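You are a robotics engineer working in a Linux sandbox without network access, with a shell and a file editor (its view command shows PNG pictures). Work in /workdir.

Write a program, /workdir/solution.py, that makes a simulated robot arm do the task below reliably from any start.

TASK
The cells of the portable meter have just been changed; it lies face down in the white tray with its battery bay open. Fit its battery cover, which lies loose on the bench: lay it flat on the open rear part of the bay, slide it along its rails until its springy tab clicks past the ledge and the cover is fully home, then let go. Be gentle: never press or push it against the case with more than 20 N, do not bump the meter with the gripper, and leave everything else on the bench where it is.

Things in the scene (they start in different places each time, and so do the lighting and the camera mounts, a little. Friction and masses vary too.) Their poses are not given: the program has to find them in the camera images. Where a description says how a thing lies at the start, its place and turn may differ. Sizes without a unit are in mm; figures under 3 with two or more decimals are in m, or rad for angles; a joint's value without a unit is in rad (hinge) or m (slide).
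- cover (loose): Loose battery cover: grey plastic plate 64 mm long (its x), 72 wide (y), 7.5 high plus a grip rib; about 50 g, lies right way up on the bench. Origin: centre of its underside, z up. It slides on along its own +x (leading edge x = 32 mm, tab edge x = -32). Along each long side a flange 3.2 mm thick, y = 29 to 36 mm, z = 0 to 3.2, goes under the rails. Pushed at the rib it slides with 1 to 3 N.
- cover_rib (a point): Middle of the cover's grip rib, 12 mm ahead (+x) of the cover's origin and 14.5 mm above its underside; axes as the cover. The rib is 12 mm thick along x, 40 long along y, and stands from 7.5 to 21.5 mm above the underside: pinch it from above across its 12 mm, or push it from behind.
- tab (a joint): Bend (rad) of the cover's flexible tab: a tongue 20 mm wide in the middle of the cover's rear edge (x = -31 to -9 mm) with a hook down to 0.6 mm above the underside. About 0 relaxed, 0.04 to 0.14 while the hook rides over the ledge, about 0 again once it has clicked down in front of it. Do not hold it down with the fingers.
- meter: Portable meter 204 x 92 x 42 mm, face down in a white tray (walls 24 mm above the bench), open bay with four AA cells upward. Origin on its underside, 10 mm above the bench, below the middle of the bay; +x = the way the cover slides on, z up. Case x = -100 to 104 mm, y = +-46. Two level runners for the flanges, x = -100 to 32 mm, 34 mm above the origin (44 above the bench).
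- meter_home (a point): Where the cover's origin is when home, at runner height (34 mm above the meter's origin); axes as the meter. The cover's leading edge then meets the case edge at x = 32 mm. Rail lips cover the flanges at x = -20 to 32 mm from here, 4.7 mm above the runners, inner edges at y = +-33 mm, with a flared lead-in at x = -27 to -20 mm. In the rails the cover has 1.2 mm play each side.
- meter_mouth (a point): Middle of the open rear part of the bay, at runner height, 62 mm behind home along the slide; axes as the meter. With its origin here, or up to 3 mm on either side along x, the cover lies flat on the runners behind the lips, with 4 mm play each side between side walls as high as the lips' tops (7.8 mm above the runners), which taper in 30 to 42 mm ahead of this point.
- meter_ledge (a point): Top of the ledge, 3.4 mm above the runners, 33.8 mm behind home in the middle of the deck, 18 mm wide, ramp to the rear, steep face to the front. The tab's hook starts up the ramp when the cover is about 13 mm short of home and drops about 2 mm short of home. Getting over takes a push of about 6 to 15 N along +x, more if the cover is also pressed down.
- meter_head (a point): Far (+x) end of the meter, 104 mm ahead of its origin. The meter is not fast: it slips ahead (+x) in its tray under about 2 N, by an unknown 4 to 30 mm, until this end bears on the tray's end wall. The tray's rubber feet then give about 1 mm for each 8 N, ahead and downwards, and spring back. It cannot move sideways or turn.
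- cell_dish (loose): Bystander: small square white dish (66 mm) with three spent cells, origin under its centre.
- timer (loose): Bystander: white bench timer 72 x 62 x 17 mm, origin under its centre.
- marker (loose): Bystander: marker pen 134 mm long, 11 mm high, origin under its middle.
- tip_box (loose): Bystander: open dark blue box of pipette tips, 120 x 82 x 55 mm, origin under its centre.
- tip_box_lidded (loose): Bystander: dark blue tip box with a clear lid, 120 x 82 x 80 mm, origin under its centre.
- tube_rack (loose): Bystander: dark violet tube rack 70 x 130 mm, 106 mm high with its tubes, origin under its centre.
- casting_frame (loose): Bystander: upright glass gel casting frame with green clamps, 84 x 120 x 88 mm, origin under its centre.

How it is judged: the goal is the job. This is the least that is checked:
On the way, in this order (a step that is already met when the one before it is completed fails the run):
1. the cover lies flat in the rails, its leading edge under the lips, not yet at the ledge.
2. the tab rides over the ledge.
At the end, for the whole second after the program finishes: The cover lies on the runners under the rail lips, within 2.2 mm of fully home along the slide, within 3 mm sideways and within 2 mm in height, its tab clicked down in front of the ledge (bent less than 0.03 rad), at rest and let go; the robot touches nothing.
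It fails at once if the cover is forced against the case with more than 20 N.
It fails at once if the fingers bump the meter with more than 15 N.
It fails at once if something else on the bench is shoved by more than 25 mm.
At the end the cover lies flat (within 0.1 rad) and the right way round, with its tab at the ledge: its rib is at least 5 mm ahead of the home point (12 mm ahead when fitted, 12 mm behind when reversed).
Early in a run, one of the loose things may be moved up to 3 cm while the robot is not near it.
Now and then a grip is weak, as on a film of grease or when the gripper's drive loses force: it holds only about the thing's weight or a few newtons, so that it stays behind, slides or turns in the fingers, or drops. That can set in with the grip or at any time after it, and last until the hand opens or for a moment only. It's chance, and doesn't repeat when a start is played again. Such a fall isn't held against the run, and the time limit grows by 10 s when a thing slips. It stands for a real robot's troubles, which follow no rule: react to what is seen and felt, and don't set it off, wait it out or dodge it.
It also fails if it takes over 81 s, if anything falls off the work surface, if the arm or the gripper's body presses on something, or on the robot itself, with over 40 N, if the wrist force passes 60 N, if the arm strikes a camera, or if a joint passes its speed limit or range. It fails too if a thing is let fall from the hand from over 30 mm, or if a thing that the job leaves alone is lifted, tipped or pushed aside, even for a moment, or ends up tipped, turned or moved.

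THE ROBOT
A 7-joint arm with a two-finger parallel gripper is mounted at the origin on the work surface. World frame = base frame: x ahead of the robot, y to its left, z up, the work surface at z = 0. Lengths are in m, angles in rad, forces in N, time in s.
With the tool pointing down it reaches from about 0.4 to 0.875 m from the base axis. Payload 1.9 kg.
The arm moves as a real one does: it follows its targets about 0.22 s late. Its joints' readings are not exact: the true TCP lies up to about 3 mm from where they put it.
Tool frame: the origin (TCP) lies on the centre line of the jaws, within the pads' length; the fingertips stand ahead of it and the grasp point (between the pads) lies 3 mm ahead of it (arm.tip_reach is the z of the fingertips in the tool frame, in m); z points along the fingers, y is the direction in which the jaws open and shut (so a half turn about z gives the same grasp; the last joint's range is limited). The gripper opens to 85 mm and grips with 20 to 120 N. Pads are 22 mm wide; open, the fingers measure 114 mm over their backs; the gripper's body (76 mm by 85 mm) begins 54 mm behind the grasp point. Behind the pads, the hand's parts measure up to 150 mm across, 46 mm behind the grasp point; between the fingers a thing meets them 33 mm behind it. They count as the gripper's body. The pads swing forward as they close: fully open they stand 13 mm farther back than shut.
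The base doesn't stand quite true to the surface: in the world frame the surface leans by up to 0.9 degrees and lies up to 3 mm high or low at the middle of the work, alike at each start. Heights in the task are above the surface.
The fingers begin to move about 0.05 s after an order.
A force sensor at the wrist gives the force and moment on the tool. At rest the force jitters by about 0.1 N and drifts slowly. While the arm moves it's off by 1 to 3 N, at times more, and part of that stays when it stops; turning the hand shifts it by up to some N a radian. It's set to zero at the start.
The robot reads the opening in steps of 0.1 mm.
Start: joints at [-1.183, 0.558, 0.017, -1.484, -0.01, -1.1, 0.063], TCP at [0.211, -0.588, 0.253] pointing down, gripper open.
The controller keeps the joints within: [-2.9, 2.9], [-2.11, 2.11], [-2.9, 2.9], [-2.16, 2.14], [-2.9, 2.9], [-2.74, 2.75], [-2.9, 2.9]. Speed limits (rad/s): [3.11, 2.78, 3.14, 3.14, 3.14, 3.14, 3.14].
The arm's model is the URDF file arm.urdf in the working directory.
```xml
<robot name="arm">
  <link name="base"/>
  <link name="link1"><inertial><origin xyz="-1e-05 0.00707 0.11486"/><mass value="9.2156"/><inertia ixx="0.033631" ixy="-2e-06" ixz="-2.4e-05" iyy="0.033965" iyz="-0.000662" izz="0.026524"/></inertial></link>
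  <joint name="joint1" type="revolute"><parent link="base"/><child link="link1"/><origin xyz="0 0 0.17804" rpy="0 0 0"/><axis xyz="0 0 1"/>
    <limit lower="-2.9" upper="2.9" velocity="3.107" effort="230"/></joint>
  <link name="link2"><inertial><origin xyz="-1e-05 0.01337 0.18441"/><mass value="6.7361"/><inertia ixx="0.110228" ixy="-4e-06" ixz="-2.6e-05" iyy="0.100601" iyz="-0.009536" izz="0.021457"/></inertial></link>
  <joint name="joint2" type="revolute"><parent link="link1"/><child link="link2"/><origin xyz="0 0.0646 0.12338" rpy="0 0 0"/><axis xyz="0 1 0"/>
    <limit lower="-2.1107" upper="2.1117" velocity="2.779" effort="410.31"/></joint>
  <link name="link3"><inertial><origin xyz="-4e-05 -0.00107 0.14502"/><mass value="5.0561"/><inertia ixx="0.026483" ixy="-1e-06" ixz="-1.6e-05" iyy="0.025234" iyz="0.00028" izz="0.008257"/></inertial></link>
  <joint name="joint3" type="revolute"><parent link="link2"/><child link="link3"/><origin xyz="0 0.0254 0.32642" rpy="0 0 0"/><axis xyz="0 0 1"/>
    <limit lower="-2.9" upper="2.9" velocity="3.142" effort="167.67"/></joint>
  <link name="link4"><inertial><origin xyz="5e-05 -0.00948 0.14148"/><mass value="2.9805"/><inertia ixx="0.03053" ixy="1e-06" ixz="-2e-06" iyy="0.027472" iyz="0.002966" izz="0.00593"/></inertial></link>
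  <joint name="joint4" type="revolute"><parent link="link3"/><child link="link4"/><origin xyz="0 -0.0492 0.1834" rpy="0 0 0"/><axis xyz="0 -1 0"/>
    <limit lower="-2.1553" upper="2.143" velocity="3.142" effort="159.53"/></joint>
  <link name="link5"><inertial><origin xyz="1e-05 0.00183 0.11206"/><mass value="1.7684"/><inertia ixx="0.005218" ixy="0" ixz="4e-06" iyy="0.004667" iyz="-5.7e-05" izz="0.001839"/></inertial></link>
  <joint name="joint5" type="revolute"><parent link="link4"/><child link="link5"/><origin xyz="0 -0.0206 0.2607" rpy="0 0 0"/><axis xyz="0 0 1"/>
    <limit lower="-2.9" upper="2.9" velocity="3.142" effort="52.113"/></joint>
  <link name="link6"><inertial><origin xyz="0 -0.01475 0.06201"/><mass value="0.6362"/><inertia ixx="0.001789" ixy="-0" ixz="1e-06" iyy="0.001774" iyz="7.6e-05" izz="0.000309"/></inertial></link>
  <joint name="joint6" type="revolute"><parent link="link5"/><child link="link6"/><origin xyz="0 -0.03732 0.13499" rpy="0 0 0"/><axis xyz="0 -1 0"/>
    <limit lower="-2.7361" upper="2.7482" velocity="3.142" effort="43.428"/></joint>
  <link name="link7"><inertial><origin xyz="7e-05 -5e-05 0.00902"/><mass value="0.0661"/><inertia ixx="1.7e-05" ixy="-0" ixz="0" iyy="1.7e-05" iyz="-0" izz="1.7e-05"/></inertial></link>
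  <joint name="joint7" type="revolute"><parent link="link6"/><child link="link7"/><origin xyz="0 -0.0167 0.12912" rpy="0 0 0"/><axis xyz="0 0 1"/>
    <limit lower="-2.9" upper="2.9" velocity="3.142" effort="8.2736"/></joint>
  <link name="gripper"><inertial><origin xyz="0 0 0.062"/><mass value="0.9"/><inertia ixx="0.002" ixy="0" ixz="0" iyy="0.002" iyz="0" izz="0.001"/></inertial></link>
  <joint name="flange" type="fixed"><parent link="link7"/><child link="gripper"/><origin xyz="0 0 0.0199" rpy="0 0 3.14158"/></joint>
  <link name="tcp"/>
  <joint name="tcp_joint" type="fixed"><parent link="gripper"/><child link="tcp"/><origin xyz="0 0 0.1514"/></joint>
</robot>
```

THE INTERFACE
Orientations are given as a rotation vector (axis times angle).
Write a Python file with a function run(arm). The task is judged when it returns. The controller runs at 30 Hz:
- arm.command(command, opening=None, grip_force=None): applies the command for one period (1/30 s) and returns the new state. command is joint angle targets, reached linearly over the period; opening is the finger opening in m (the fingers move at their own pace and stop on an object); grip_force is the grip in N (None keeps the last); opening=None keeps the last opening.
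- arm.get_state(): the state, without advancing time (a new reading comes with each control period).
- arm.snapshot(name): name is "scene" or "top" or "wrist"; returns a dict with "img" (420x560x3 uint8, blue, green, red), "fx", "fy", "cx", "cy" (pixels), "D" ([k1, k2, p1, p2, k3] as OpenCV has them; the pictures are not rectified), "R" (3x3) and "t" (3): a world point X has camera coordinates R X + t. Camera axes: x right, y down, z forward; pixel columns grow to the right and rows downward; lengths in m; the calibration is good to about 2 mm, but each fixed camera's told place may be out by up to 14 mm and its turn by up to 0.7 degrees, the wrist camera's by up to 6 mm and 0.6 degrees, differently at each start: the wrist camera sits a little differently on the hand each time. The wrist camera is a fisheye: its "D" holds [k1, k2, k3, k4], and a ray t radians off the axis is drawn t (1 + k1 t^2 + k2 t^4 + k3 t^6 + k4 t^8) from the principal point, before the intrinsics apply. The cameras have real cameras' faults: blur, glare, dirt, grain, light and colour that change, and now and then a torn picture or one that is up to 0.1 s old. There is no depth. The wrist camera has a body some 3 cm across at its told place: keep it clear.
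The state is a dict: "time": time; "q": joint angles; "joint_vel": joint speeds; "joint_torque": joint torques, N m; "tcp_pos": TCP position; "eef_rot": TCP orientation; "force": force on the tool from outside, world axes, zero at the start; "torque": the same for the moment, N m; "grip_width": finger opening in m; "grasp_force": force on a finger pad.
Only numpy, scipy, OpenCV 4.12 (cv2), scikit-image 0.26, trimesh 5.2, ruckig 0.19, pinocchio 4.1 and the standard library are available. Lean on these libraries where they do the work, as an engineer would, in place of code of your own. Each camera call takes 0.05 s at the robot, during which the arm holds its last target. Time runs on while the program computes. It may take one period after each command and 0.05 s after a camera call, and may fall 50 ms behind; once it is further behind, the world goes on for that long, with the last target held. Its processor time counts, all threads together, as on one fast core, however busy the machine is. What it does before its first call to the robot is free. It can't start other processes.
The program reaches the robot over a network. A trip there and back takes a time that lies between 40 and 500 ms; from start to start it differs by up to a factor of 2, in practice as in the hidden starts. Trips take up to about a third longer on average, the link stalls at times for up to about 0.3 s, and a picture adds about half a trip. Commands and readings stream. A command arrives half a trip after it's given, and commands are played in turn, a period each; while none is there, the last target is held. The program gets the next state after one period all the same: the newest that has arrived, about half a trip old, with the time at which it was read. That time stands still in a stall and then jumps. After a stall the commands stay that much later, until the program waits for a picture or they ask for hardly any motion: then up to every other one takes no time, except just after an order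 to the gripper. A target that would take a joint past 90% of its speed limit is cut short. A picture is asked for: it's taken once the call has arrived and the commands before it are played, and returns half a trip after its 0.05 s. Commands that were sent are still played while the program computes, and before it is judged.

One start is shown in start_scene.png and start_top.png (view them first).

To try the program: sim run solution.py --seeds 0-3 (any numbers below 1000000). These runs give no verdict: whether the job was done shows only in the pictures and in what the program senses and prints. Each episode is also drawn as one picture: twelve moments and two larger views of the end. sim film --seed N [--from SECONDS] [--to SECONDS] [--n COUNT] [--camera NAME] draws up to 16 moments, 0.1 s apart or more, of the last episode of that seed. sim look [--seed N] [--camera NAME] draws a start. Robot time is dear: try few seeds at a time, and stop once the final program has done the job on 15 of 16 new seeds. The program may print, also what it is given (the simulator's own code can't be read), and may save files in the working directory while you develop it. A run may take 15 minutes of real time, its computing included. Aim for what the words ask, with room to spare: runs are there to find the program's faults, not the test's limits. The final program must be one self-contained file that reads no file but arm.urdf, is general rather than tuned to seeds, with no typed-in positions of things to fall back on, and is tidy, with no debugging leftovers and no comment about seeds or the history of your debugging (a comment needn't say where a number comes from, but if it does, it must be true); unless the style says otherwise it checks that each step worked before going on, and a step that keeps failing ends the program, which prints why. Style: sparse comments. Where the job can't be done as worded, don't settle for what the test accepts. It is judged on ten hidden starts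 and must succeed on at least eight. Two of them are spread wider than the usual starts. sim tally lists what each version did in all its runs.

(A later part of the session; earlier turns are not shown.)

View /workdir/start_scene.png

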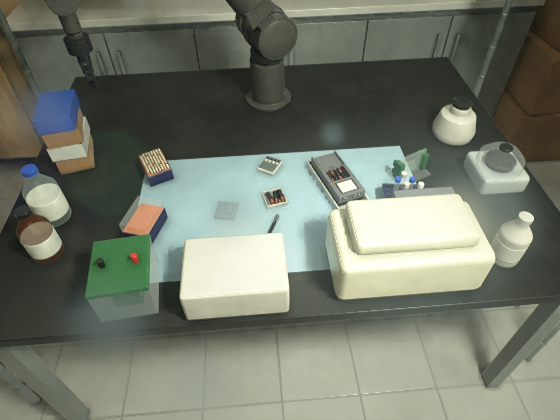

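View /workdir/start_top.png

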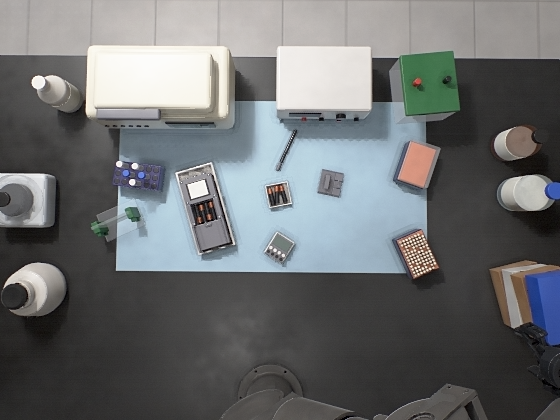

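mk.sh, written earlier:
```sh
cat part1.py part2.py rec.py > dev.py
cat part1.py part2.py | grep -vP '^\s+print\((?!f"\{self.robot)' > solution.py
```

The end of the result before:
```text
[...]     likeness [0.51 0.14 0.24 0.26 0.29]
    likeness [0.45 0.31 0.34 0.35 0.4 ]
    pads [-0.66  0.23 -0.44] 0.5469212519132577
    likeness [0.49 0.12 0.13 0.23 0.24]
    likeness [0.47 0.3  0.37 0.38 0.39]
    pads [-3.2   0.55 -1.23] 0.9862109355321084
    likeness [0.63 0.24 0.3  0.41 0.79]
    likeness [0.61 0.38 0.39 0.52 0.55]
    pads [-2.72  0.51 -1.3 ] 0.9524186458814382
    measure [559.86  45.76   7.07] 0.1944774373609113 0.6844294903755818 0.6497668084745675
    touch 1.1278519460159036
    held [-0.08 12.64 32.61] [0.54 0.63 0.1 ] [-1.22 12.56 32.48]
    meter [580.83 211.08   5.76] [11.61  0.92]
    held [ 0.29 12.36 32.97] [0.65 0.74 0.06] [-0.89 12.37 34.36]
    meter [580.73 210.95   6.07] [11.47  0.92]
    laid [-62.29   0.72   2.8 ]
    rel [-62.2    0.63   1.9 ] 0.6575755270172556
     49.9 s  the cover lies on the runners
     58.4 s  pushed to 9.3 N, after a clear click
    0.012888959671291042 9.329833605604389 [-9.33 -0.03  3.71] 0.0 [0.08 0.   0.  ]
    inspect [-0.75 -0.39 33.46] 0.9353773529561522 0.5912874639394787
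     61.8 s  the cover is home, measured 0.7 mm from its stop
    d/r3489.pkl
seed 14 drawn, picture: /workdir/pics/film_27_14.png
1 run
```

```bash
cd /workdir; python plot.py d/r3489.pkl 10-20
```

View /workdir/m2.png

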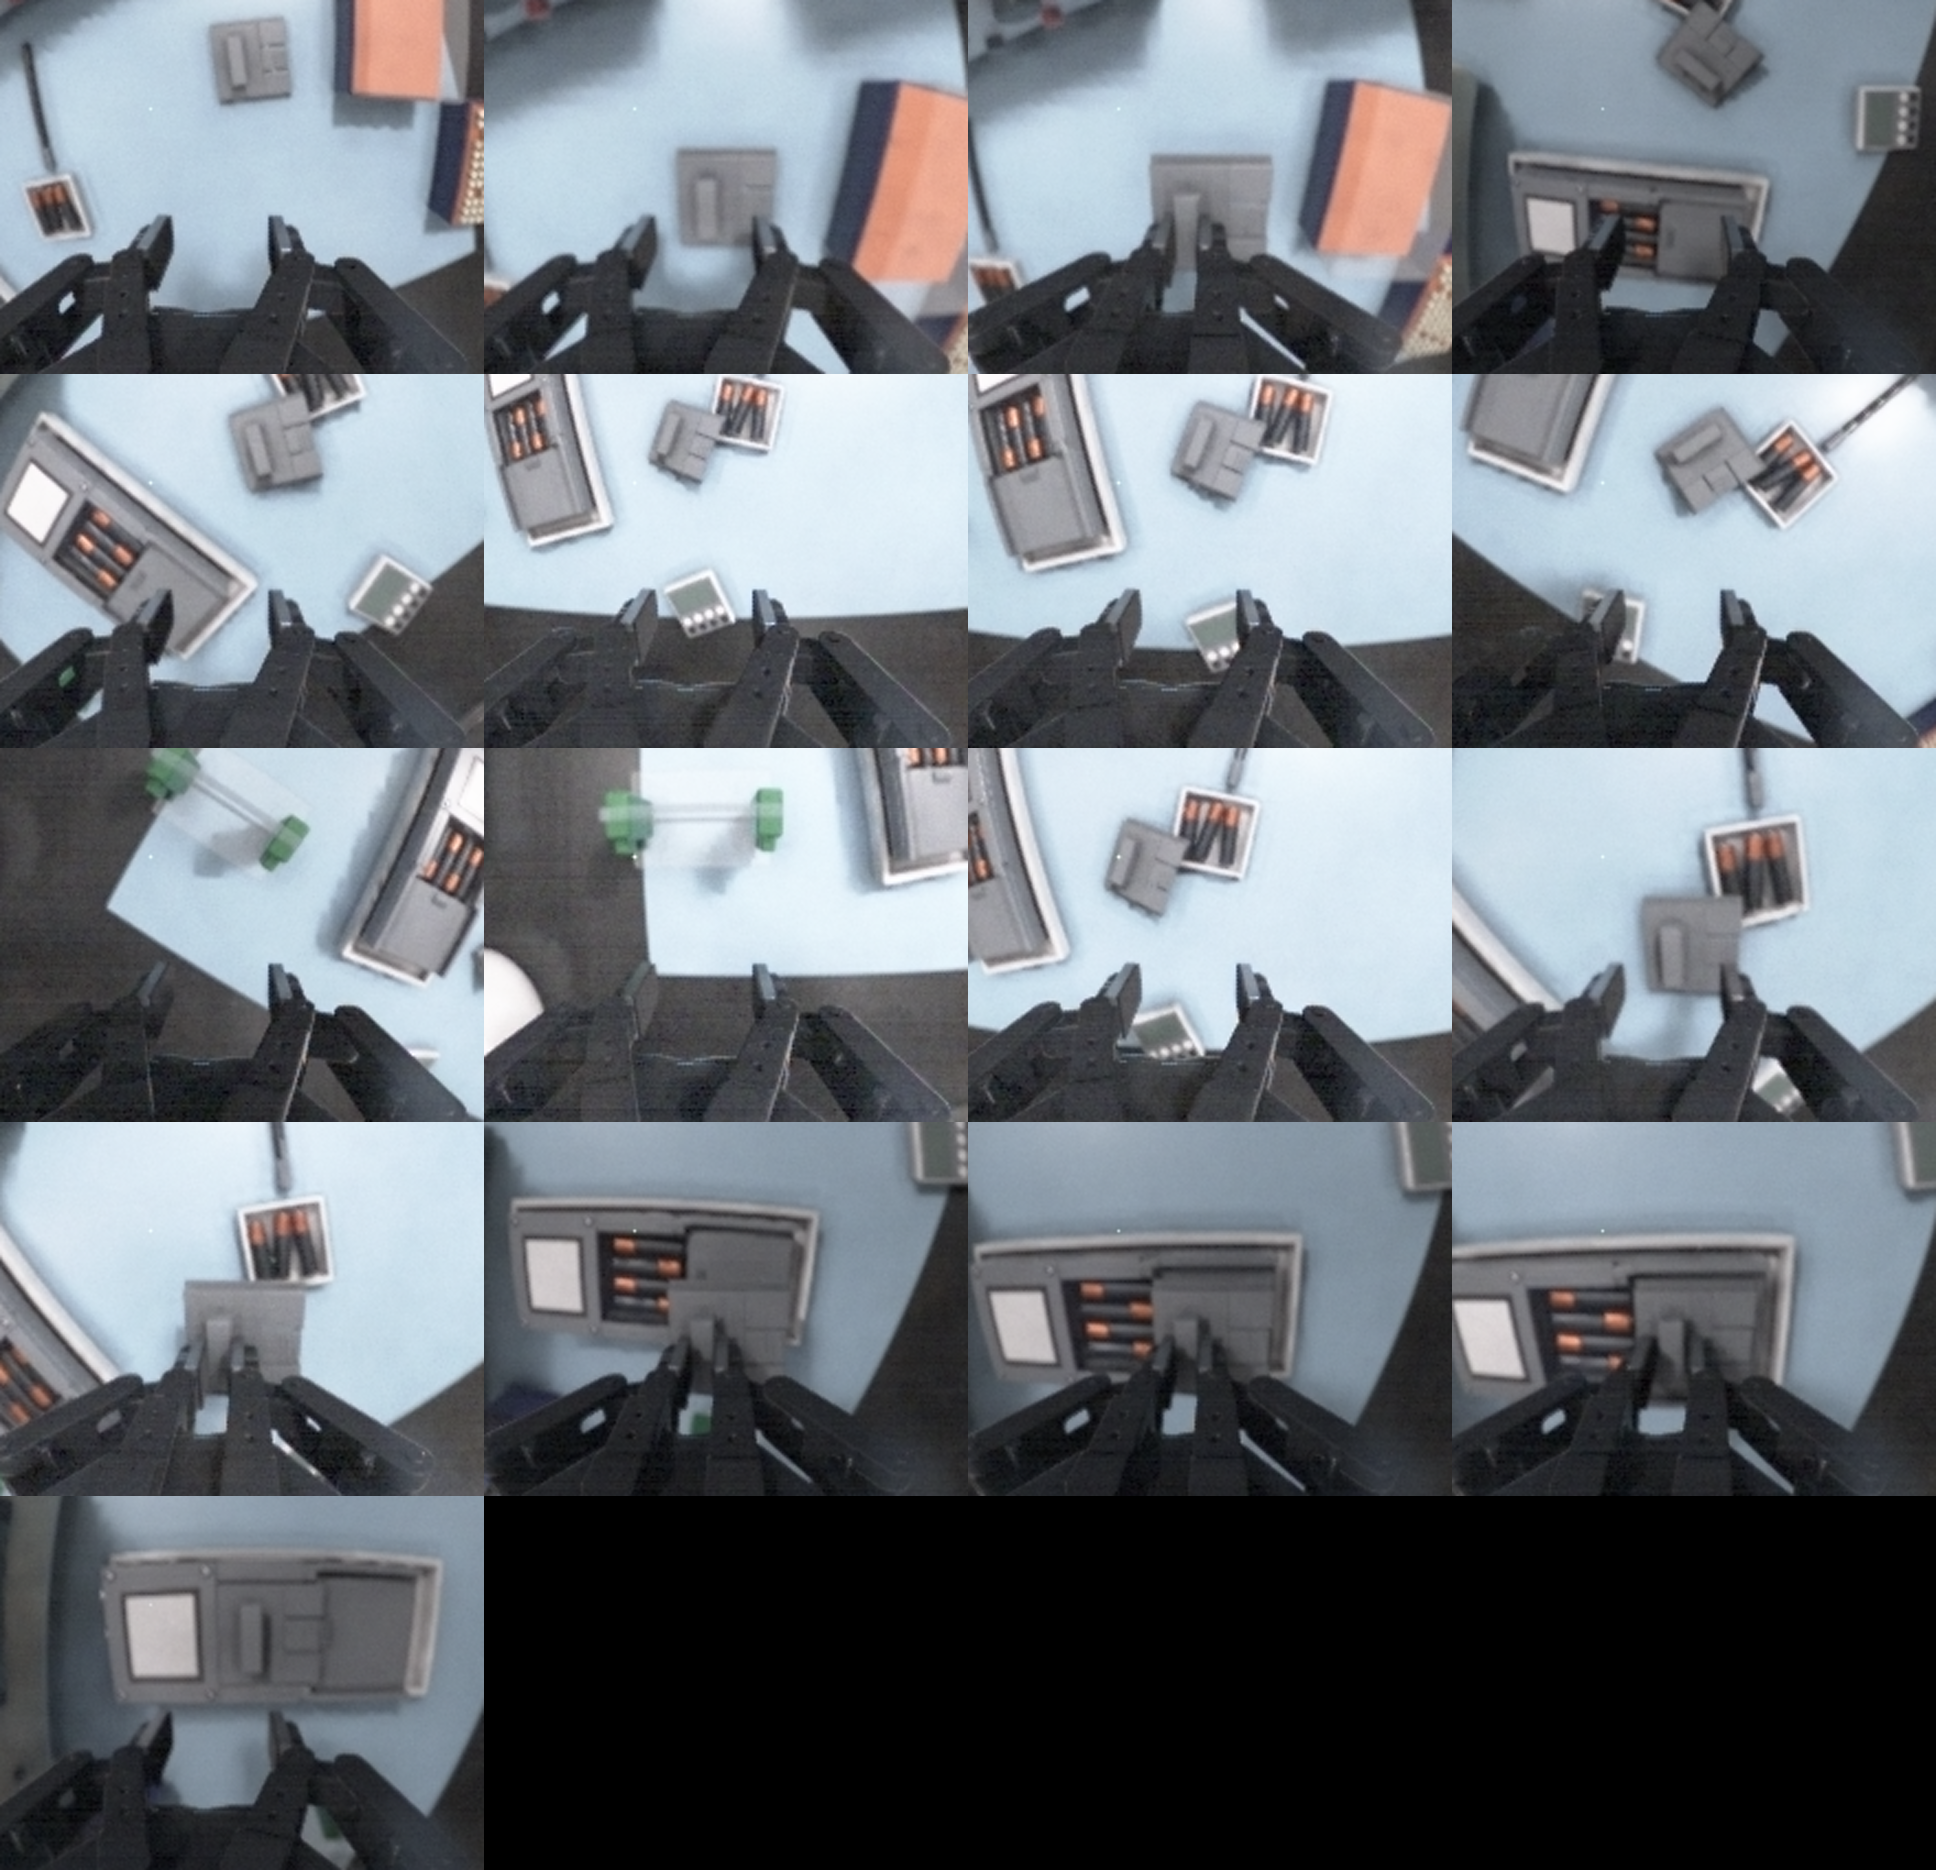

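```bash
cd /workdir && cat mk.sh && cat solution.py && sim tally
```

```text
cat part1.py part2.py rec.py > dev.py
cat part1.py part2.py | grep -vP '^\s+print\((?!f"\{self.robot)' > solution.py
"""Fits the meter's battery cover: pick it by the rib, lay it in the mouth, slide it home by feel."""
import copy

import cv2
import numpy as np
import pinocchio as pin
from scipy import fft
from scipy.ndimage import gaussian_filter1d
from scipy.optimize import least_squares
from skimage.feature import peak_local_max

cv2.setNumThreads(1)
inv, norm = np.linalg.inv, np.linalg.norm
MM = 1e-3
DT = 1 / 30


class Failed(Exception):
    """The job cannot go on."""


class Retry(Exception):
    """The cover has to be looked for and picked up again. Carries the reason and the cover's last known pose."""


def pose(p=(0, 0, 0), rotvec=(0, 0, 0)):
    T = np.eye(4)
    T[:3, :3] = pin.exp3(np.array(rotvec, float))
    T[:3, 3] = p
    return T


def level(p, yaw):
    return pose(p, (0, 0, yaw))


def shift(x=0.0, y=0.0, z=0.0):
    return pose(np.array([x, y, z]) * MM)


def apply(T, X):
    return np.asarray(X) @ T[:3, :3].T + T[:3, 3]


def yaw_of(T):
    return np.arctan2(T[1, 0], T[0, 0])


def tilt_of(T):
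    return np.arccos(min(abs(T[2, 2]), 1))


def levelled(T):
    """Drops a tilt that is too small to be measured."""
    return T if tilt_of(T) > 0.1 else level(T[:3, 3], yaw_of(T)) @ np.diag([1, *[np.sign(T[2, 2])] * 2, 1])


def wrap(a):
    return (a + np.pi) % (2 * np.pi) - np.pi


# ---------------------------------------------------------------- vision

class Picture:
    def __init__(self, shot):
        self.raw = shot["img"].astype(np.float32)
        self.img = -100 * np.log(264 - self.raw)  # stretches washed-out highlights
        self.focal = np.array([shot["fx"], shot["fy"]])
        self.centre = np.array([shot["cx"], shot["cy"]])
        self.D = np.ravel(shot["D"])
        extrinsic = np.eye(4)
        extrinsic[:3, :3], extrinsic[:3, 3] = shot["R"], shot["t"]
        self.camera = inv(extrinsic)
        self.tool, self.boxes = None, []  # wrist pictures: the tool's pose, and what hides things (tool frame)

    def masked(self, boxes):
        other = copy.copy(self)
        other.boxes = boxes
        return other

    def project(self, P):
        """Pixels of points given in camera coordinates."""
        k = self.D
        if len(k) == 4:
            r = np.hypot(P[..., :1], P[..., 1:2]) + 1e-12
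            t = np.arctan2(r, P[..., 2:])
            xy = P[..., :2] / r * t * np.polyval([*k[::-1], 1], t * t)
        else:
            xy = P[..., :2] / P[..., 2:]
            xy = xy * np.polyval([k[4], k[1], k[0], 1], (xy * xy).sum(-1, keepdims=True))
        return xy * self.focal + self.centre

    def sample(self, uv, raw=False):
        image = self.raw if raw else self.img
        return cv2.remap(image, uv.astype(np.float32), None, cv2.INTER_LINEAR, borderMode=cv2.BORDER_REPLICATE)


CELL = 3.0  # mm per pixel of the rectified pictures
BLUE, ORANGE, EDGES = range(3)


def channels(img):
    blue, orange = img[..., 0], img[..., 2] - img[..., 0]
    return blue, orange, np.hypot(*np.gradient(blue))


class Pattern:
    """Coarse finder: mean correlation of a few windows of a painted top view, over all places and turns."""

    def __init__(self, ground, patches, windows, yaws, height):
        self.yaws, self.height = yaws, height
        self.half = int(max(np.hypot(max(-x0, x1), y) for _, x0, x1, y in windows) / CELL) + 1
        size = 3 * (2 * self.half + 1)
        u, v = np.meshgrid(*[(np.arange(size) - size // 2) * CELL / 3] * 2)
        self.turns = []
        for a in yaws:
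            x, y = u * np.cos(a) + v * np.sin(a), v * np.cos(a) - u * np.sin(a)
            img = np.full(x.shape + (3,), ground, np.float32)
            for x0, x1, y0, y1, colour in patches:
                img[(x > x0) & (x < x1) & (y > y0) & (y < y1)] = colour
            drawn = channels(cv2.GaussianBlur(img, (0, 0), 2.5)[1::3, 1::3])
            parts = []
            for channel, x0, x1, y1 in windows:
                mask = ((x > x0) & (x < x1) & (abs(y) < y1))[1::3, 1::3]
                template = (drawn[channel] - drawn[channel][mask].mean()) * mask
                template /= np.linalg.norm(template) * np.sqrt(mask.sum())
                parts.append((channel, np.float32(mask / mask.sum()), template))
            self.turns.append(parts)

    def find(self, picture, low, high, height=None):
        """[(score, pose)] within a box of the bench, best first."""
        z = self.height if height is None else height
        pad, step = self.half, CELL * MM
        x, y = np.meshgrid(*[np.arange(a - pad * step, b + pad * step, step) for a, b in zip(low, high)])
        uv = picture.project(apply(inv(picture.camera), np.dstack([x, y, np.full_like(x, z)])))
        planes = [p - p.mean() for p in channels(cv2.GaussianBlur(picture.sample(uv), (0, 0), 0.5))]
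        shape = [fft.next_fast_len(n, real=True) for n in x.shape]
        spectra = [fft.rfft2([p, p, p * p], shape) for p in planes]
        rows, columns = np.subtract(x.shape, 2 * pad)
        scores = np.zeros((len(self.turns), rows, columns))
        for score, parts in zip(scores, self.turns):
            for channel, mask, template in parts:
                kernels = fft.rfft2([template, mask], shape).conj()[[0, 1, 1]]
                product, mean, square = fft.irfft2(spectra[channel] * kernels, shape)[:, :rows, :columns]
                match = product / np.sqrt(np.maximum(square - mean ** 2, 0) + 1)
                score += (abs(match) if channel == ORANGE else match) / len(parts)
        peaks = peak_local_max(scores.max(0), min_distance=12, num_peaks=4, exclude_border=False)
        return [(scores[:, j, i].max(),
                 level((x[0, i + pad], y[j + pad, 0], z), self.yaws[scores[:, j, i].argmax()])) for j, i in peaks]


CELL_CAPS = [(x, x + 15, y - 6, y + 6, (50, 100, 190)) for x, y in ((-23, 22), (8, 7.5), (-23, -7.5), (8, -22))]
METER_PATTERN = Pattern(130, [(-28, 32, -33, 33, 45), (41, 93, -30, 30, 80), (45, 89, -26, 26, 240)] + CELL_CAPS,
                        [(BLUE, -42, 42, 41), (ORANGE, -30, 30, 32), (BLUE, 36, 99, 36), (EDGES, -42, 99, 36)],
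                        np.radians(np.arange(0, 360, 8)), 50 * MM)
COVER_PATTERN = Pattern((215, 195, 175), [(-34, 34, -34, 34, 125)],
                        [(channel, -45, 45, 45) for channel in (BLUE, ORANGE, EDGES)],
                        np.radians(np.arange(0, 90, 6)), 5 * MM)

DARKER, LIGHTER, EITHER, GROOVE = range(4)  # how the inner side of an edge looks against the outer


def edge(a, b, outward, look, drop=0.0, piece=7.0):
    """Rows of (point, half piece, outward, look, drop). Where its side face shows, the edge lies `drop` lower."""
    a, b = np.array(a, float), np.array(b, float)
    n = max(1, round(np.linalg.norm(b - a) / piece))
    return [[*(a + (b - a) * (i + 0.5) / n) * MM, *(b - a) / (2 * n) * MM, *outward, look, drop * MM] for i in range(n)]


def across(x, y, z, sign, look, **options):
    return edge((x, -y, z), (x, y, z), (sign, 0, 0), look, **options)


def along(x0, x1, y, z, look, **options):
    return [row for s in (1, -1) for row in edge((x0, s * y, z), (x1, s * y, z), (0, s, 0), look, **options)]


def rectangle(x0, x1, y, z, look):
    return across(x0, y - 2, z, -1, look) + across(x1, y - 2, z, 1, look) + along(x0 + 2, x1 - 2, y, z, look)


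LABEL = np.array(rectangle(45.2, 88.6, 26, 43.7, LIGHTER) + rectangle(41.3, 92.5, 30.1, 43.7, DARKER))
METER = np.vstack([LABEL, across(32, 30, 42, 1, DARKER), along(-18, 30, 33, 41.8, DARKER)])
MARKINGS = rectangle(6, 18, 20, 21.5, LIGHTER) + along(-30, -11, 10.5, 7.5, GROOVE, piece=5)


def cover_ends(look):
    return across(32, 28, 7.5, 1, look, drop=3.5) + [
        row for s in (1, -1) for row in edge((-32, 13 * s, 7.5), (-32, 30 * s, 7.5), (-1, 0, 0), look, 3.5, 5.5)]


COVER_ON_MAT = np.array(MARKINGS + cover_ends(DARKER) + along(-30, 30, 36, 3.2, DARKER, drop=3.2))
COVER_ON_CASE = np.array(MARKINGS + cover_ends(EITHER) + along(-30, 30, 31.3, 7.5, LIGHTER))


class Scan:
    """Edge strength across each piece of a model at T (camera frame), up to `reach` pixels to either side."""

    def __init__(self, picture, T, model, reach, seen):
        point, half, outward, look, drop = model[:, :3].copy(), model[:, 3:6], model[:, 6:9], model[:, 9], model[:, 10]
        point[:, 2] -= drop * (((inv(T)[:3, 3] - point) * outward).sum(1) > 0)
        uv, tip, out = (picture.project(apply(T, point + d)) for d in (0, half, outward * MM))
        normal = (tip - uv)[:, ::-1] * [1, -1]
        normal *= (np.sign(((out - uv) * normal).sum(1)) / norm(normal, axis=1))[:, None]
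        s = np.arange(-2 * reach - 4, 2 * reach + 5) / 2
        lines = [picture.sample((uv + k * (tip - uv))[:, None] + s[:, None] * normal[:, None], raw=True)
                 for k in np.linspace(-0.9, 0.9, 7)]
        profile = gaussian_filter1d(np.mean(lines, 0) @ [0.5, 0.4, 0.1], 1.0, axis=1)
        step = profile[:, 5:-1] - profile[:, 1:-5]
        groove = 2 * (np.minimum(profile[:, 6:], profile[:, :-6]) - profile[:, 3:-3])
        response = np.choose(look.astype(int)[:, None], [step, -step, abs(step), groove])
        before, here, after = response[:, :-2], response[:, 1:-1], response[:, 2:]
        peaks = np.maximum(here, 0) * (here > before) * (here >= after) * seen[:, None]
        s = s[4:-4]
        i = np.arange(len(model)), (peaks * np.exp(-(s / 1.5) ** 2)).argmax(1)
        subpixel = 0.25 * (after[i] - before[i]) / np.maximum(2 * here[i] - before[i] - after[i], 1e-6)
        self.picture, self.point, self.normal, self.centre = picture, point, normal, (uv * normal).sum(1)
        self.nearest = s[i[1]] + np.clip(subpixel, -0.25, 0.25)
        self.clarity = np.tanh(peaks[i] / 12)
        self.votes = 3.8 * gaussian_filter1d(np.tanh(peaks / 12), 1.5, axis=1, mode="constant")

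    def offsets(self, T):
        """How many pixels outwards each piece moves if the model is at T instead."""
        return (self.picture.project(apply(T, self.point)) * self.normal).sum(1) - self.centre

    def score(self, offsets):
        width = self.votes.shape[1]
        index = np.clip(np.rint(2 * offsets).astype(int) + width // 2, 0, width - 1)
        return self.votes[np.arange(len(self.point)), index].sum(-1)


def visible(eye, points, boxes):
    """Which points none of the boxes (low corner, high corner, in mm) hides from the eye."""
    t = (np.reshape(boxes, (-1, 2, 1, 3)) * MM - eye) / (points - eye + 1e-12)
    enter, leave = t.min(1).max(-1), t.max(1).min(-1)
    return ~((enter < leave) & (enter < 1) & (leave > 0)).any(0)


def fingertip(opening):
    """How far the fingertips stand ahead of the TCP."""
    return (22 - 13 * (opening / 0.085) ** 2.5) * MM


def pad_edges(opening):
    """The outline of the pads' inner faces as the wrist camera sees it, in the tool frame."""
    tip, rows = fingertip(opening) / MM, []
    for s in 1, -1:
        y = s * (opening / 2 / MM + 0.25)
        rows += edge((-9, y, tip), (9, y, tip), (0, -s, 0), DARKER, piece=4)
        rows += edge((-11, y, tip - 2), (-11, y, tip - 24), (0, -s, 0), DARKER, piece=6)
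    return np.array(rows)


def hand_boxes(opening):
    inner, tip = opening / 2 / MM, fingertip(opening) / MM
    half = [((-14, inner - 2, -60), (14, inner + 15, tip + 1)), ((-22, min(inner, 12) - 3, -90), (22, 78, tip - 34))]
    return half + [((a[0], -b[1], a[2]), (b[0], -a[1], b[2])) for a, b in half]


class Fit:
    """Fits an edge model to wrist pictures: a vote over place and turn, then robust least squares.

    `spread` is the guess's standard deviation (mm along, rad about the thing's axes).
    A held thing's pose is in the tool frame."""

    def __init__(self, model, pictures, guess, spread, mount, held=False):
        scale = np.array(spread) * [MM, MM, MM, 1, 1, 1]
        tools = [np.eye(4) if held else inv(p.tool) for p in pictures]
        views = [inv(mount) @ tool for tool in tools]
        bloom = 0.4 * np.choose(model[:, 9].astype(int), [-1, 1, 0, 0])  # pixels by which light areas may swell

        def posed(x):
            return guess @ pose(x[:3] * scale[:3], x[3:6] * scale[3:])

        def scan(x, reach):
            self.seen = np.array([visible(mount[:3, 3], apply(tool @ posed(x), model[:, :3]), p.boxes)
                                  for p, tool in zip(pictures, tools)])
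            return [Scan(p, view @ posed(x), model, reach, seen) for p, view, seen in zip(pictures, views, self.seen)]

        def misses(x):
            T = posed(x)
            return np.array([s.offsets(view @ T) + x[6] * bloom - s.nearest for s, view in zip(scans, views)])

        def residuals(x):
            r = (misses(x) * clarity / 0.5).ravel()
            return np.r_[np.sign(r) * np.sqrt(np.log1p(r * r)), x]

        scans = scan(np.zeros(6), 24)
        effects = np.array([[s.offsets(view @ posed(x)) for x in np.eye(6)] for s, view in zip(scans, views)])
        counts = np.minimum(np.ceil(3 * abs(effects).max((0, 2))).astype(int), 16) * [1, 1, 0, 0, 0, 1]
        trials = np.stack(np.meshgrid(*[np.arange(-n, n + 1) * 2.5 / max(n, 1) for n in counts]), -1).reshape(-1, 6)
        votes = sum(s.score(trials @ effect) for s, effect in zip(scans, effects))
        x = np.r_[trials[(votes - 0.5 * (trials ** 2).sum(1)).argmax()], 0]
        for reach in 3, 2, 2:
            scans = scan(x, reach)
            clarity = np.array([s.clarity for s in scans])
            x = least_squares(residuals, x, ftol=1e-3, max_nfev=10).x
        self.model, self.pose = model, posed(x)
        self.found = clarity * np.exp(-(misses(x) / 0.9) ** 2)

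    def support(self, pieces=None):
        """Share of the visible pieces (of the first `pieces`) that were found in place, in the worst picture."""
        return (self.found[:, :pieces].sum(1) / np.maximum(self.seen[:, :pieces].sum(1), 6)).min()


# ---------------------------------------------------------------- motion

DOWN = np.diag([1.0, -1.0, -1.0, 1.0])
TOUCH_FORCE, GRIP_FORCE = 2.5, 30.0


def hand_pose(v):
    """Tool pose of a hand vector: place, unwrapped yaw, and lean about the world's x and y."""
    return pose(v[:3], (v[4], v[5], 0)) @ level((0, 0, 0), v[3]) @ DOWN


class Robot:
    def __init__(self, arm):
        self.model = pin.buildModelFromUrdf("arm.urdf")
        self.data = self.model.createData()
        self.frame = self.model.getFrameId("tcp")
        self.arm = arm
        self.state = arm.get_state()
        self.q = np.array(self.state["q"])
        self.hand = np.r_[self.state["tcp_pos"], yaw_of(self.tool), 0, 0]
        self.opening = 0.085
        self.free_force = np.zeros(3)
        self.told_mount = None
        self.held = None  # pose in the tool frame of what is being carried

    @property
    def tool(self):
        return pose(self.state["tcp_pos"], self.state["eef_rot"])

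    @property
    def width(self):
        return self.state["grip_width"]

    @property
    def touching(self):
        return self.state["force"][2] - self.free_force[2] > TOUCH_FORCE
< truncated lines 344-521 >
                     for x in (-25, 0, 25) for y in (-25, 0, 25)]
        return max((f for f in fits if likeness(f) > (0.56 if fallen else 0.48)), key=likeness, default=None)

    def find_cover(self, guesses, fallen):
        """Looks at each guess from a safe height, then at the whole bench."""
        r = self.robot
        r.opening = LOOK_OPENING
        guesses, searched = list(guesses[:3]), False
        while guesses:
            guess = guesses.pop(0)
            place, via = guess[:2, 3], None
            if r.hand[2] > 0.22:
                # The first sweep keeps close to the base, inside the tall things around the mat.
                middle = (r.hand[:2] + place) / 2
                via = (*middle * (2 * 0.49 / norm(middle) - 1), r.hand[2])
            yaw = r.hand[3] if fallen and abs(r.hand[3]) < 2 else np.arctan2(place[1], place[0])
            for turn, height in (0, SAFE_HEIGHT), (-0.6 * np.sign(yaw), SAFE_HEIGHT - 0.012):
                picture = self.look_down_at(place, yaw + turn, height, None if turn else via)
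                self.calibrate(picture)
                fit = self.recognise(picture, guess, 0.14 if fallen else 0.07, fallen)
                if fit:
                    return fit
            if not guesses and not searched:
                searched = True
                picture = self.look_down_at(WORK_AREA.mean(0), 0, height=0.2)
                guesses = [T for _, T in COVER_PATTERN.find(picture, *WORK_AREA)[:3]]
        raise Failed("the cover cannot be found")

    def above(self, cover, height):
        return levelled(cover) @ shift(z=height) @ self.pinch

    def calibrate(self, picture):
        """Corrects the camera's place on the hand from the clearest sight of the pads so far."""
        told = self.robot.told_mount
        fit = Fit(pad_edges(self.robot.width), [picture.masked([])], np.eye(4), (4, 3, 3, 0, 0, 0), told, held=True)
        if fit.support() > self.mount_support:
            self.mount, self.mount_support = inv(fit.pose) @ told, fit.support()

    def measure_cover(self, fit, fallen):
        """Turns the hand over the rib and measures the cover again from close by, as it may have been moved."""
        r, cover = self.robot, fit.pose
        # The grasp with the least turn, unless that puts the camera near the instruments behind the work area.
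        self.side = 1 if np.sin(r.hand[3] - yaw_of(cover)) > 0 else -1
        if (cover @ self.pinch @ self.mount)[0, 3] > max(WORK_AREA[1, 0] - 0.02, cover[0, 3] + 0.01):
            self.side *= -1
        r.move(level((*cover[:2, 3], 0.135), yaw_of(cover)) @ self.pinch)
        spread = (5, 5, 8, 0.1, 0.1, 0.03) if fallen else (5, 5, 5, 0.01, 0.01, 0.03)
        for _ in range(3):
            r.move(self.above(cover, 65))
            picture = r.look()
            self.calibrate(picture)
            place, z, yaw = cover[:2, 3], cover[2, 3], yaw_of(cover)
            starts = [cover] + [level((*T[:2, 3], z), yaw + wrap(4 * (yaw_of(T) - yaw)) / 4)
                                for _, T in COVER_PATTERN.find(picture, place - 0.05, place + 0.05, z + 5 * MM)[:1]]
            close = max((Fit(fit.model, [picture], T, spread, self.mount) for T in starts), key=likeness)
            if likeness(close) > 0.38 and close.support() > 0.45:
                change, cover = inv(cover) @ close.pose, close.pose
                if norm(change[:2, 3]) < 0.025:
                    return cover
        raise Retry("the cover is not as it first seemed", cover)

    def straddle(self, cover):
        """Puts the fingers on either side of the rib, just clear of the plate, whose height is found by touch."""
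        r = self.robot
        tip = fingertip(GRASP_OPENING)
        on_plate = self.above(cover, PLATE_TOP + tip / MM)
        r.opening = DESCENT_OPENING
        r.move(pose((0, 0, 10.5 * MM)) @ on_plate, least=0.8)
        r.wait(0.25)
        r.opening = GRASP_OPENING
        height = r.touch_down(23 * MM, lead=1.3 * MM)
        if height is None:
            raise Retry("the fingers did not meet the cover", cover)
        r.back_off(height + CLEARANCE * MM)
        rise = r.state["tcp_pos"][2] - height
        self.held = inv(shift(z=PLATE_TOP + (tip + rise) / MM) @ self.pinch)

    def pick(self, cover):
        r = self.robot
        r.set_opening(0)
        if not 0.008 < r.width < 0.015:
            raise Retry("the fingers did not close on the rib", cover)
        r.held = self.held
        r.to_height(max(CARRY_HEIGHT, r.hand[2] + 0.03))
        self.track_held(r.look(0.2), COVER_ON_CASE if cover[2, 3] > 0.025 else COVER_ON_MAT)

    def track_held(self, picture, model):
        """Measures the cover in the fingers, allowing for a slide or a turn if that fits clearly better."""
        firm, loose = (Fit(model, [picture], self.held, spread, self.mount, held=True)
                       for spread in ((0.7, 2, 0.7, 0.01, 0.005, 0.005), (1, 5, 4, 0.15, 0.03, 0.01)))
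        fit = loose if loose.support() > firm.support() + 0.2 else firm
        if fit.support() > 0.35:
            self.held = self.robot.held = levelled(fit.pose)

    def measure_meter(self, pictures, guesses):
        if self.robot.held is not None:
            pictures = [p.masked(p.boxes + [HELD_COVER_BOX]) for p in pictures]
        fit = max((Fit(METER, pictures, T, (8, 6, 6, 0.01, 0.01, 0.04), self.mount) for T in guesses), key=Fit.support)
        if fit.support() > 0.55:
            self.meter, self.meter_known = level(fit.pose[:3, 3], yaw_of(fit.pose)), True
        return fit.support() > 0.55

    def over_runners(self, x, y, z):
        """The tool pose that puts the held cover at this place above the runners."""
        return self.meter @ shift(x, y, RUNNERS + z) @ inv(self.held)

    def find_meter(self):
        """Carries the cover over the meter; returns a picture from which the meter was measured."""
        for back, radius in (-55, 0.05), (-80, 0.05), (-55, 0.25), (-80, 0.05):
            self.robot.move(self.over_runners(back, -20 * self.side, 42))
            picture, before = self.robot.look(), self.meter
            _, T = METER_PATTERN.find(picture, before[:2, 3] - radius, before[:2, 3] + radius)[0]
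            if self.measure_meter([picture], [before] + [T @ shift(x, 0, -40) for x in (-12, 0, 12)]):
                change = inv(before) @ self.meter
                if norm(change[:2, 3]) < 0.06 and abs(yaw_of(change)) < 0.4:
                    return picture
        raise Failed("the meter cannot be made out")

    def lay(self):
        r = self.robot
        pictures = [self.find_meter()]
        r.move(self.over_runners(MOUTH_X, 0, 22))
        for _ in range(3):
            picture = r.look()
            self.track_held(picture, COVER_ON_CASE)
            if self.measure_meter(pictures + [picture], [self.meter]):
                break
            pictures = []
        else:
            raise Failed("the meter cannot be made out from above its mouth")
        r.move(self.over_runners(MOUTH_X, 0, 19))
        height = r.touch_down(30 * MM, lead=2.4 * MM)
        if height is None:
            raise Failed("the cover did not meet the runners")
        cover, r.held = r.tool @ self.held, None
        r.set_opening(GUIDE_OPENING)
        fit = Fit(COVER_ON_CASE, [r.look(0)], cover, (1.5, 2, 1, 0.02, 0.01, 0.02), self.mount)
        askew_in_hand = tilt_of(self.held) > 0.05 or self.held[2, 3] > 0.037
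        if askew_in_hand or self.offset(cover)[2] > 6 or not self.between_walls(fit.pose):
            raise Retry("the cover may not lie flat on the runners", cover)
        if r.touching:
            r.back_off(height + CLEARANCE * MM)

    def offset(self, cover):
        """The cover's place from home, in mm along the meter's axes."""
        return apply(inv(self.meter), cover[:3, 3]) / MM - (0, 0, RUNNERS)

    def between_walls(self, cover):
        x, y, _ = self.offset(cover)
        turn = abs(wrap(yaw_of(cover) - yaw_of(self.meter)))
        return self.meter_known and x > -68 and abs(y) < 4.2 and turn < 0.1

    def slide(self, trust_click):
        """Nudges the free cover into the rails, which centre it, then pinches it and pushes until it stops hard.

        The target leads the reported place by a few mm only, which bounds the force however late the reports are."""
        r = self.robot
        axes = self.meter[:3, :3]
        rest = r.settle(tolerance=2 * MM)
        start = r.hand.copy()
        begin = self.offset(r.tool @ self.held)[0] * MM
        r.opening = GUIDE_OPENING
        target, peak, clicked, extra, places = np.zeros(3), 0.0, False, 0.0, []
        for _ in range(int(30 / DT)):
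            force = (r.state["force"] - rest) @ axes
            push, moved = -force[0], (r.state["tcp_pos"] - start[:3]) @ axes[:, 0]
            x = begin + moved
            if x > -30 * MM:  # in the rails; the pinch keeps the cover flat while the tab climbs the ledge
                r.opening = 0
            if x > -15 * MM:
                peak = max(peak, push)
                clicked |= trust_click and peak > 3.5 and push < 0.4 * peak
            if (clicked and push > SEATING_FORCE) or norm(force) > MOST_FORCE or x > 45 * MM:
                break
            places.append(x)
            # A stall earns a slowly growing lead, and so more force.
            if push > 3 and len(places) > 15 and x - places[-15] < 0.3 * MM:
                extra += 0.8 * MM * DT
            if clicked:
                lead, speed = 2.8 * MM, 0.005
            elif max(push, peak) > 3.5:
                lead, speed = 3.3 * MM, 0.005
            else:
                lead, speed = (8 * MM, 0.016) if x < -22 * MM else (5 * MM, 0.009)
            target[0] = min(target[0] + speed * DT, moved + lead + extra)
            target[1:] += 0.15 * MM * DT * (force[1:] - np.clip(force[1:], (-1.5, -1), (1.5, 3.5)))
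            r.step(start + np.r_[axes @ target, 0, 0, 0])
        self.say(f"pushed to {push:.1f} N, {'after' if clicked else 'without'} a clear click")
        self.let_go()

    def let_go(self):
        """Opens slowly, or the tray would spring back and throw the cover towards the ledge."""
        r = self.robot
        r.step(np.r_[r.state["tcp_pos"], r.hand[3:]])
        for opening in np.linspace(r.width - MM, 0.024, 36):
            r.opening = opening
            r.step()
        r.wait(0.15)
        r.to_height(r.hand[2] + 0.03)

    def inspect(self):
        """Measures the meter, which may have slipped ahead, and the cover on it, from above."""
        r = self.robot
        r.opening = LOOK_OPENING
        cover = hand_pose(r.hand) @ self.held
        picture = self.look_down_at((cover @ shift(15, 30 * self.side))[:2, 3], r.hand[3], height=r.hand[2])
        for _ in range(3):
            meter = Fit(LABEL, [picture], self.meter @ shift(14), (9, 1.5, 2, 0.003, 0.003, 0.005), self.mount)
            places = -2, apply(inv(meter.pose), cover[:3, 3])[0] / MM - 3, MOUTH_X
            fit = max((Fit(COVER_ON_CASE, [picture], meter.pose @ shift(x, 0, RUNNERS), (3, 1.5, 1, 0.01, 0.01, 0.01),
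                           self.mount) for x in places), key=likeness)
            if meter.support() > 0.5 and fit.support() > 0.35:
                self.meter = level(meter.pose[:3, 3], yaw_of(meter.pose))
                return fit.pose
            picture = r.look(0)
        raise Failed("the cover cannot be made out on the meter")

    def bring_cover(self):
        """Ends with the cover on the runners and the fingers on either side of its rib."""
        r = self.robot
        guesses, fallen = self.survey(), False
        for _ in range(4):
            try:
                cover = self.measure_cover(self.find_cover(guesses, fallen), fallen)
                self.straddle(cover)
                if not (self.between_walls(cover) and self.offset(cover)[0] < -57):
                    self.pick(cover)
                    self.lay()
                return
            except Retry as retry:
                why, last_seen = retry.args
                self.say(why)
                guesses, fallen, r.held = [last_seen], True, None
                if r.width > 6 * MM:
                    r.set_opening(GRASP_OPENING)
                r.to_height(max(r.hand[2], 0.135))
        raise Failed("the cover could not be brought to the meter")

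    def run(self):
        self.bring_cover()
        self.say("the cover lies on the runners")
        for attempt in range(3):
            self.slide(trust_click=attempt == 0)
            cover = self.inspect()
            short = -self.offset(cover)[0]
            if not self.between_walls(cover):
                raise Failed("the cover has left the runners")
            if short < 2.5:
                self.say(f"the cover is home, measured {short:.1f} mm from its stop")
                return
            self.say(f"the cover is {short:.1f} mm short of home")
            if attempt == 2 or self.robot.state["time"] > LAST_PUSH_TIME:
                break
            self.robot.move(self.above(cover, 65))
            self.straddle(cover)
        raise Failed("the cover does not slide home")


def run(arm):
    job = Job(arm)
    try:
        job.run()
    except (Failed, Retry) as error:
        job.say(f"giving up: {error.args[0]}")
versions 1-1: 1 runs
version 2, p1.py: 1 runs, on seeds 0; peak wrist force 2 N, highest fall 0 mm, largest shift of a thing to be left alone 0 mm
version 3, p2.py: 3 runs, on seeds 2,6,11; peak wrist force 44 N, highest fall 0 mm, largest shift of a thing to be left alone 19 mm
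version 4, dev.py: 1 runs, on seeds 1; peak wrist force 26 N, highest fall 0 mm, largest shift of a thing to be left alone 0 mm
version 5, dev.py: 2 runs, on seeds 0-1; peak wrist force 36 N, highest fall 0 mm, largest shift of a thing to be left alone 0 mm
version 6, dev.py: 2 runs, on seeds 0,2; peak wrist force 12 N, highest fall 0 mm, largest shift of a thing to be left alone 0 mm
version 7, dev.py: 5 runs, on seeds 3,6,11,16,27; peak wrist force 25 N, highest fall 0 mm, largest shift of a thing to be left alone 0 mm
version 8, dev.py: 6 runs, on seeds 3-5,7,9,27; peak wrist force 19 N, highest fall 0 mm, largest shift of a thing to be left alone 0 mm
version 9, dev.py: 1 runs, on seeds 7; peak wrist force 21 N, highest fall 0 mm, largest shift of a thing to be left alone 0 mm
version 10, dev_hover.py: 2 runs, on seeds 8,10; peak wrist force 18 N, highest fall 10 mm, largest shift of a thing to be left alone 0 mm
version 11, dev_lift.py: 1 runs, on seeds 12; peak wrist force 15 N, highest fall 0 mm, largest shift of a thing to be left alone 0 mm
version 12, dev_lift.py: 1 runs, on seeds 25; peak wrist force 16 N, highest fall 0 mm, largest shift of a thing to be left alone 0 mm
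version 13, dev_carry.py: 1 runs, on seeds 14; peak wrist force 13 N, highest fall 39 mm, largest shift of a thing to be left alone 0 mm
The program as it stands hasn't run.
```

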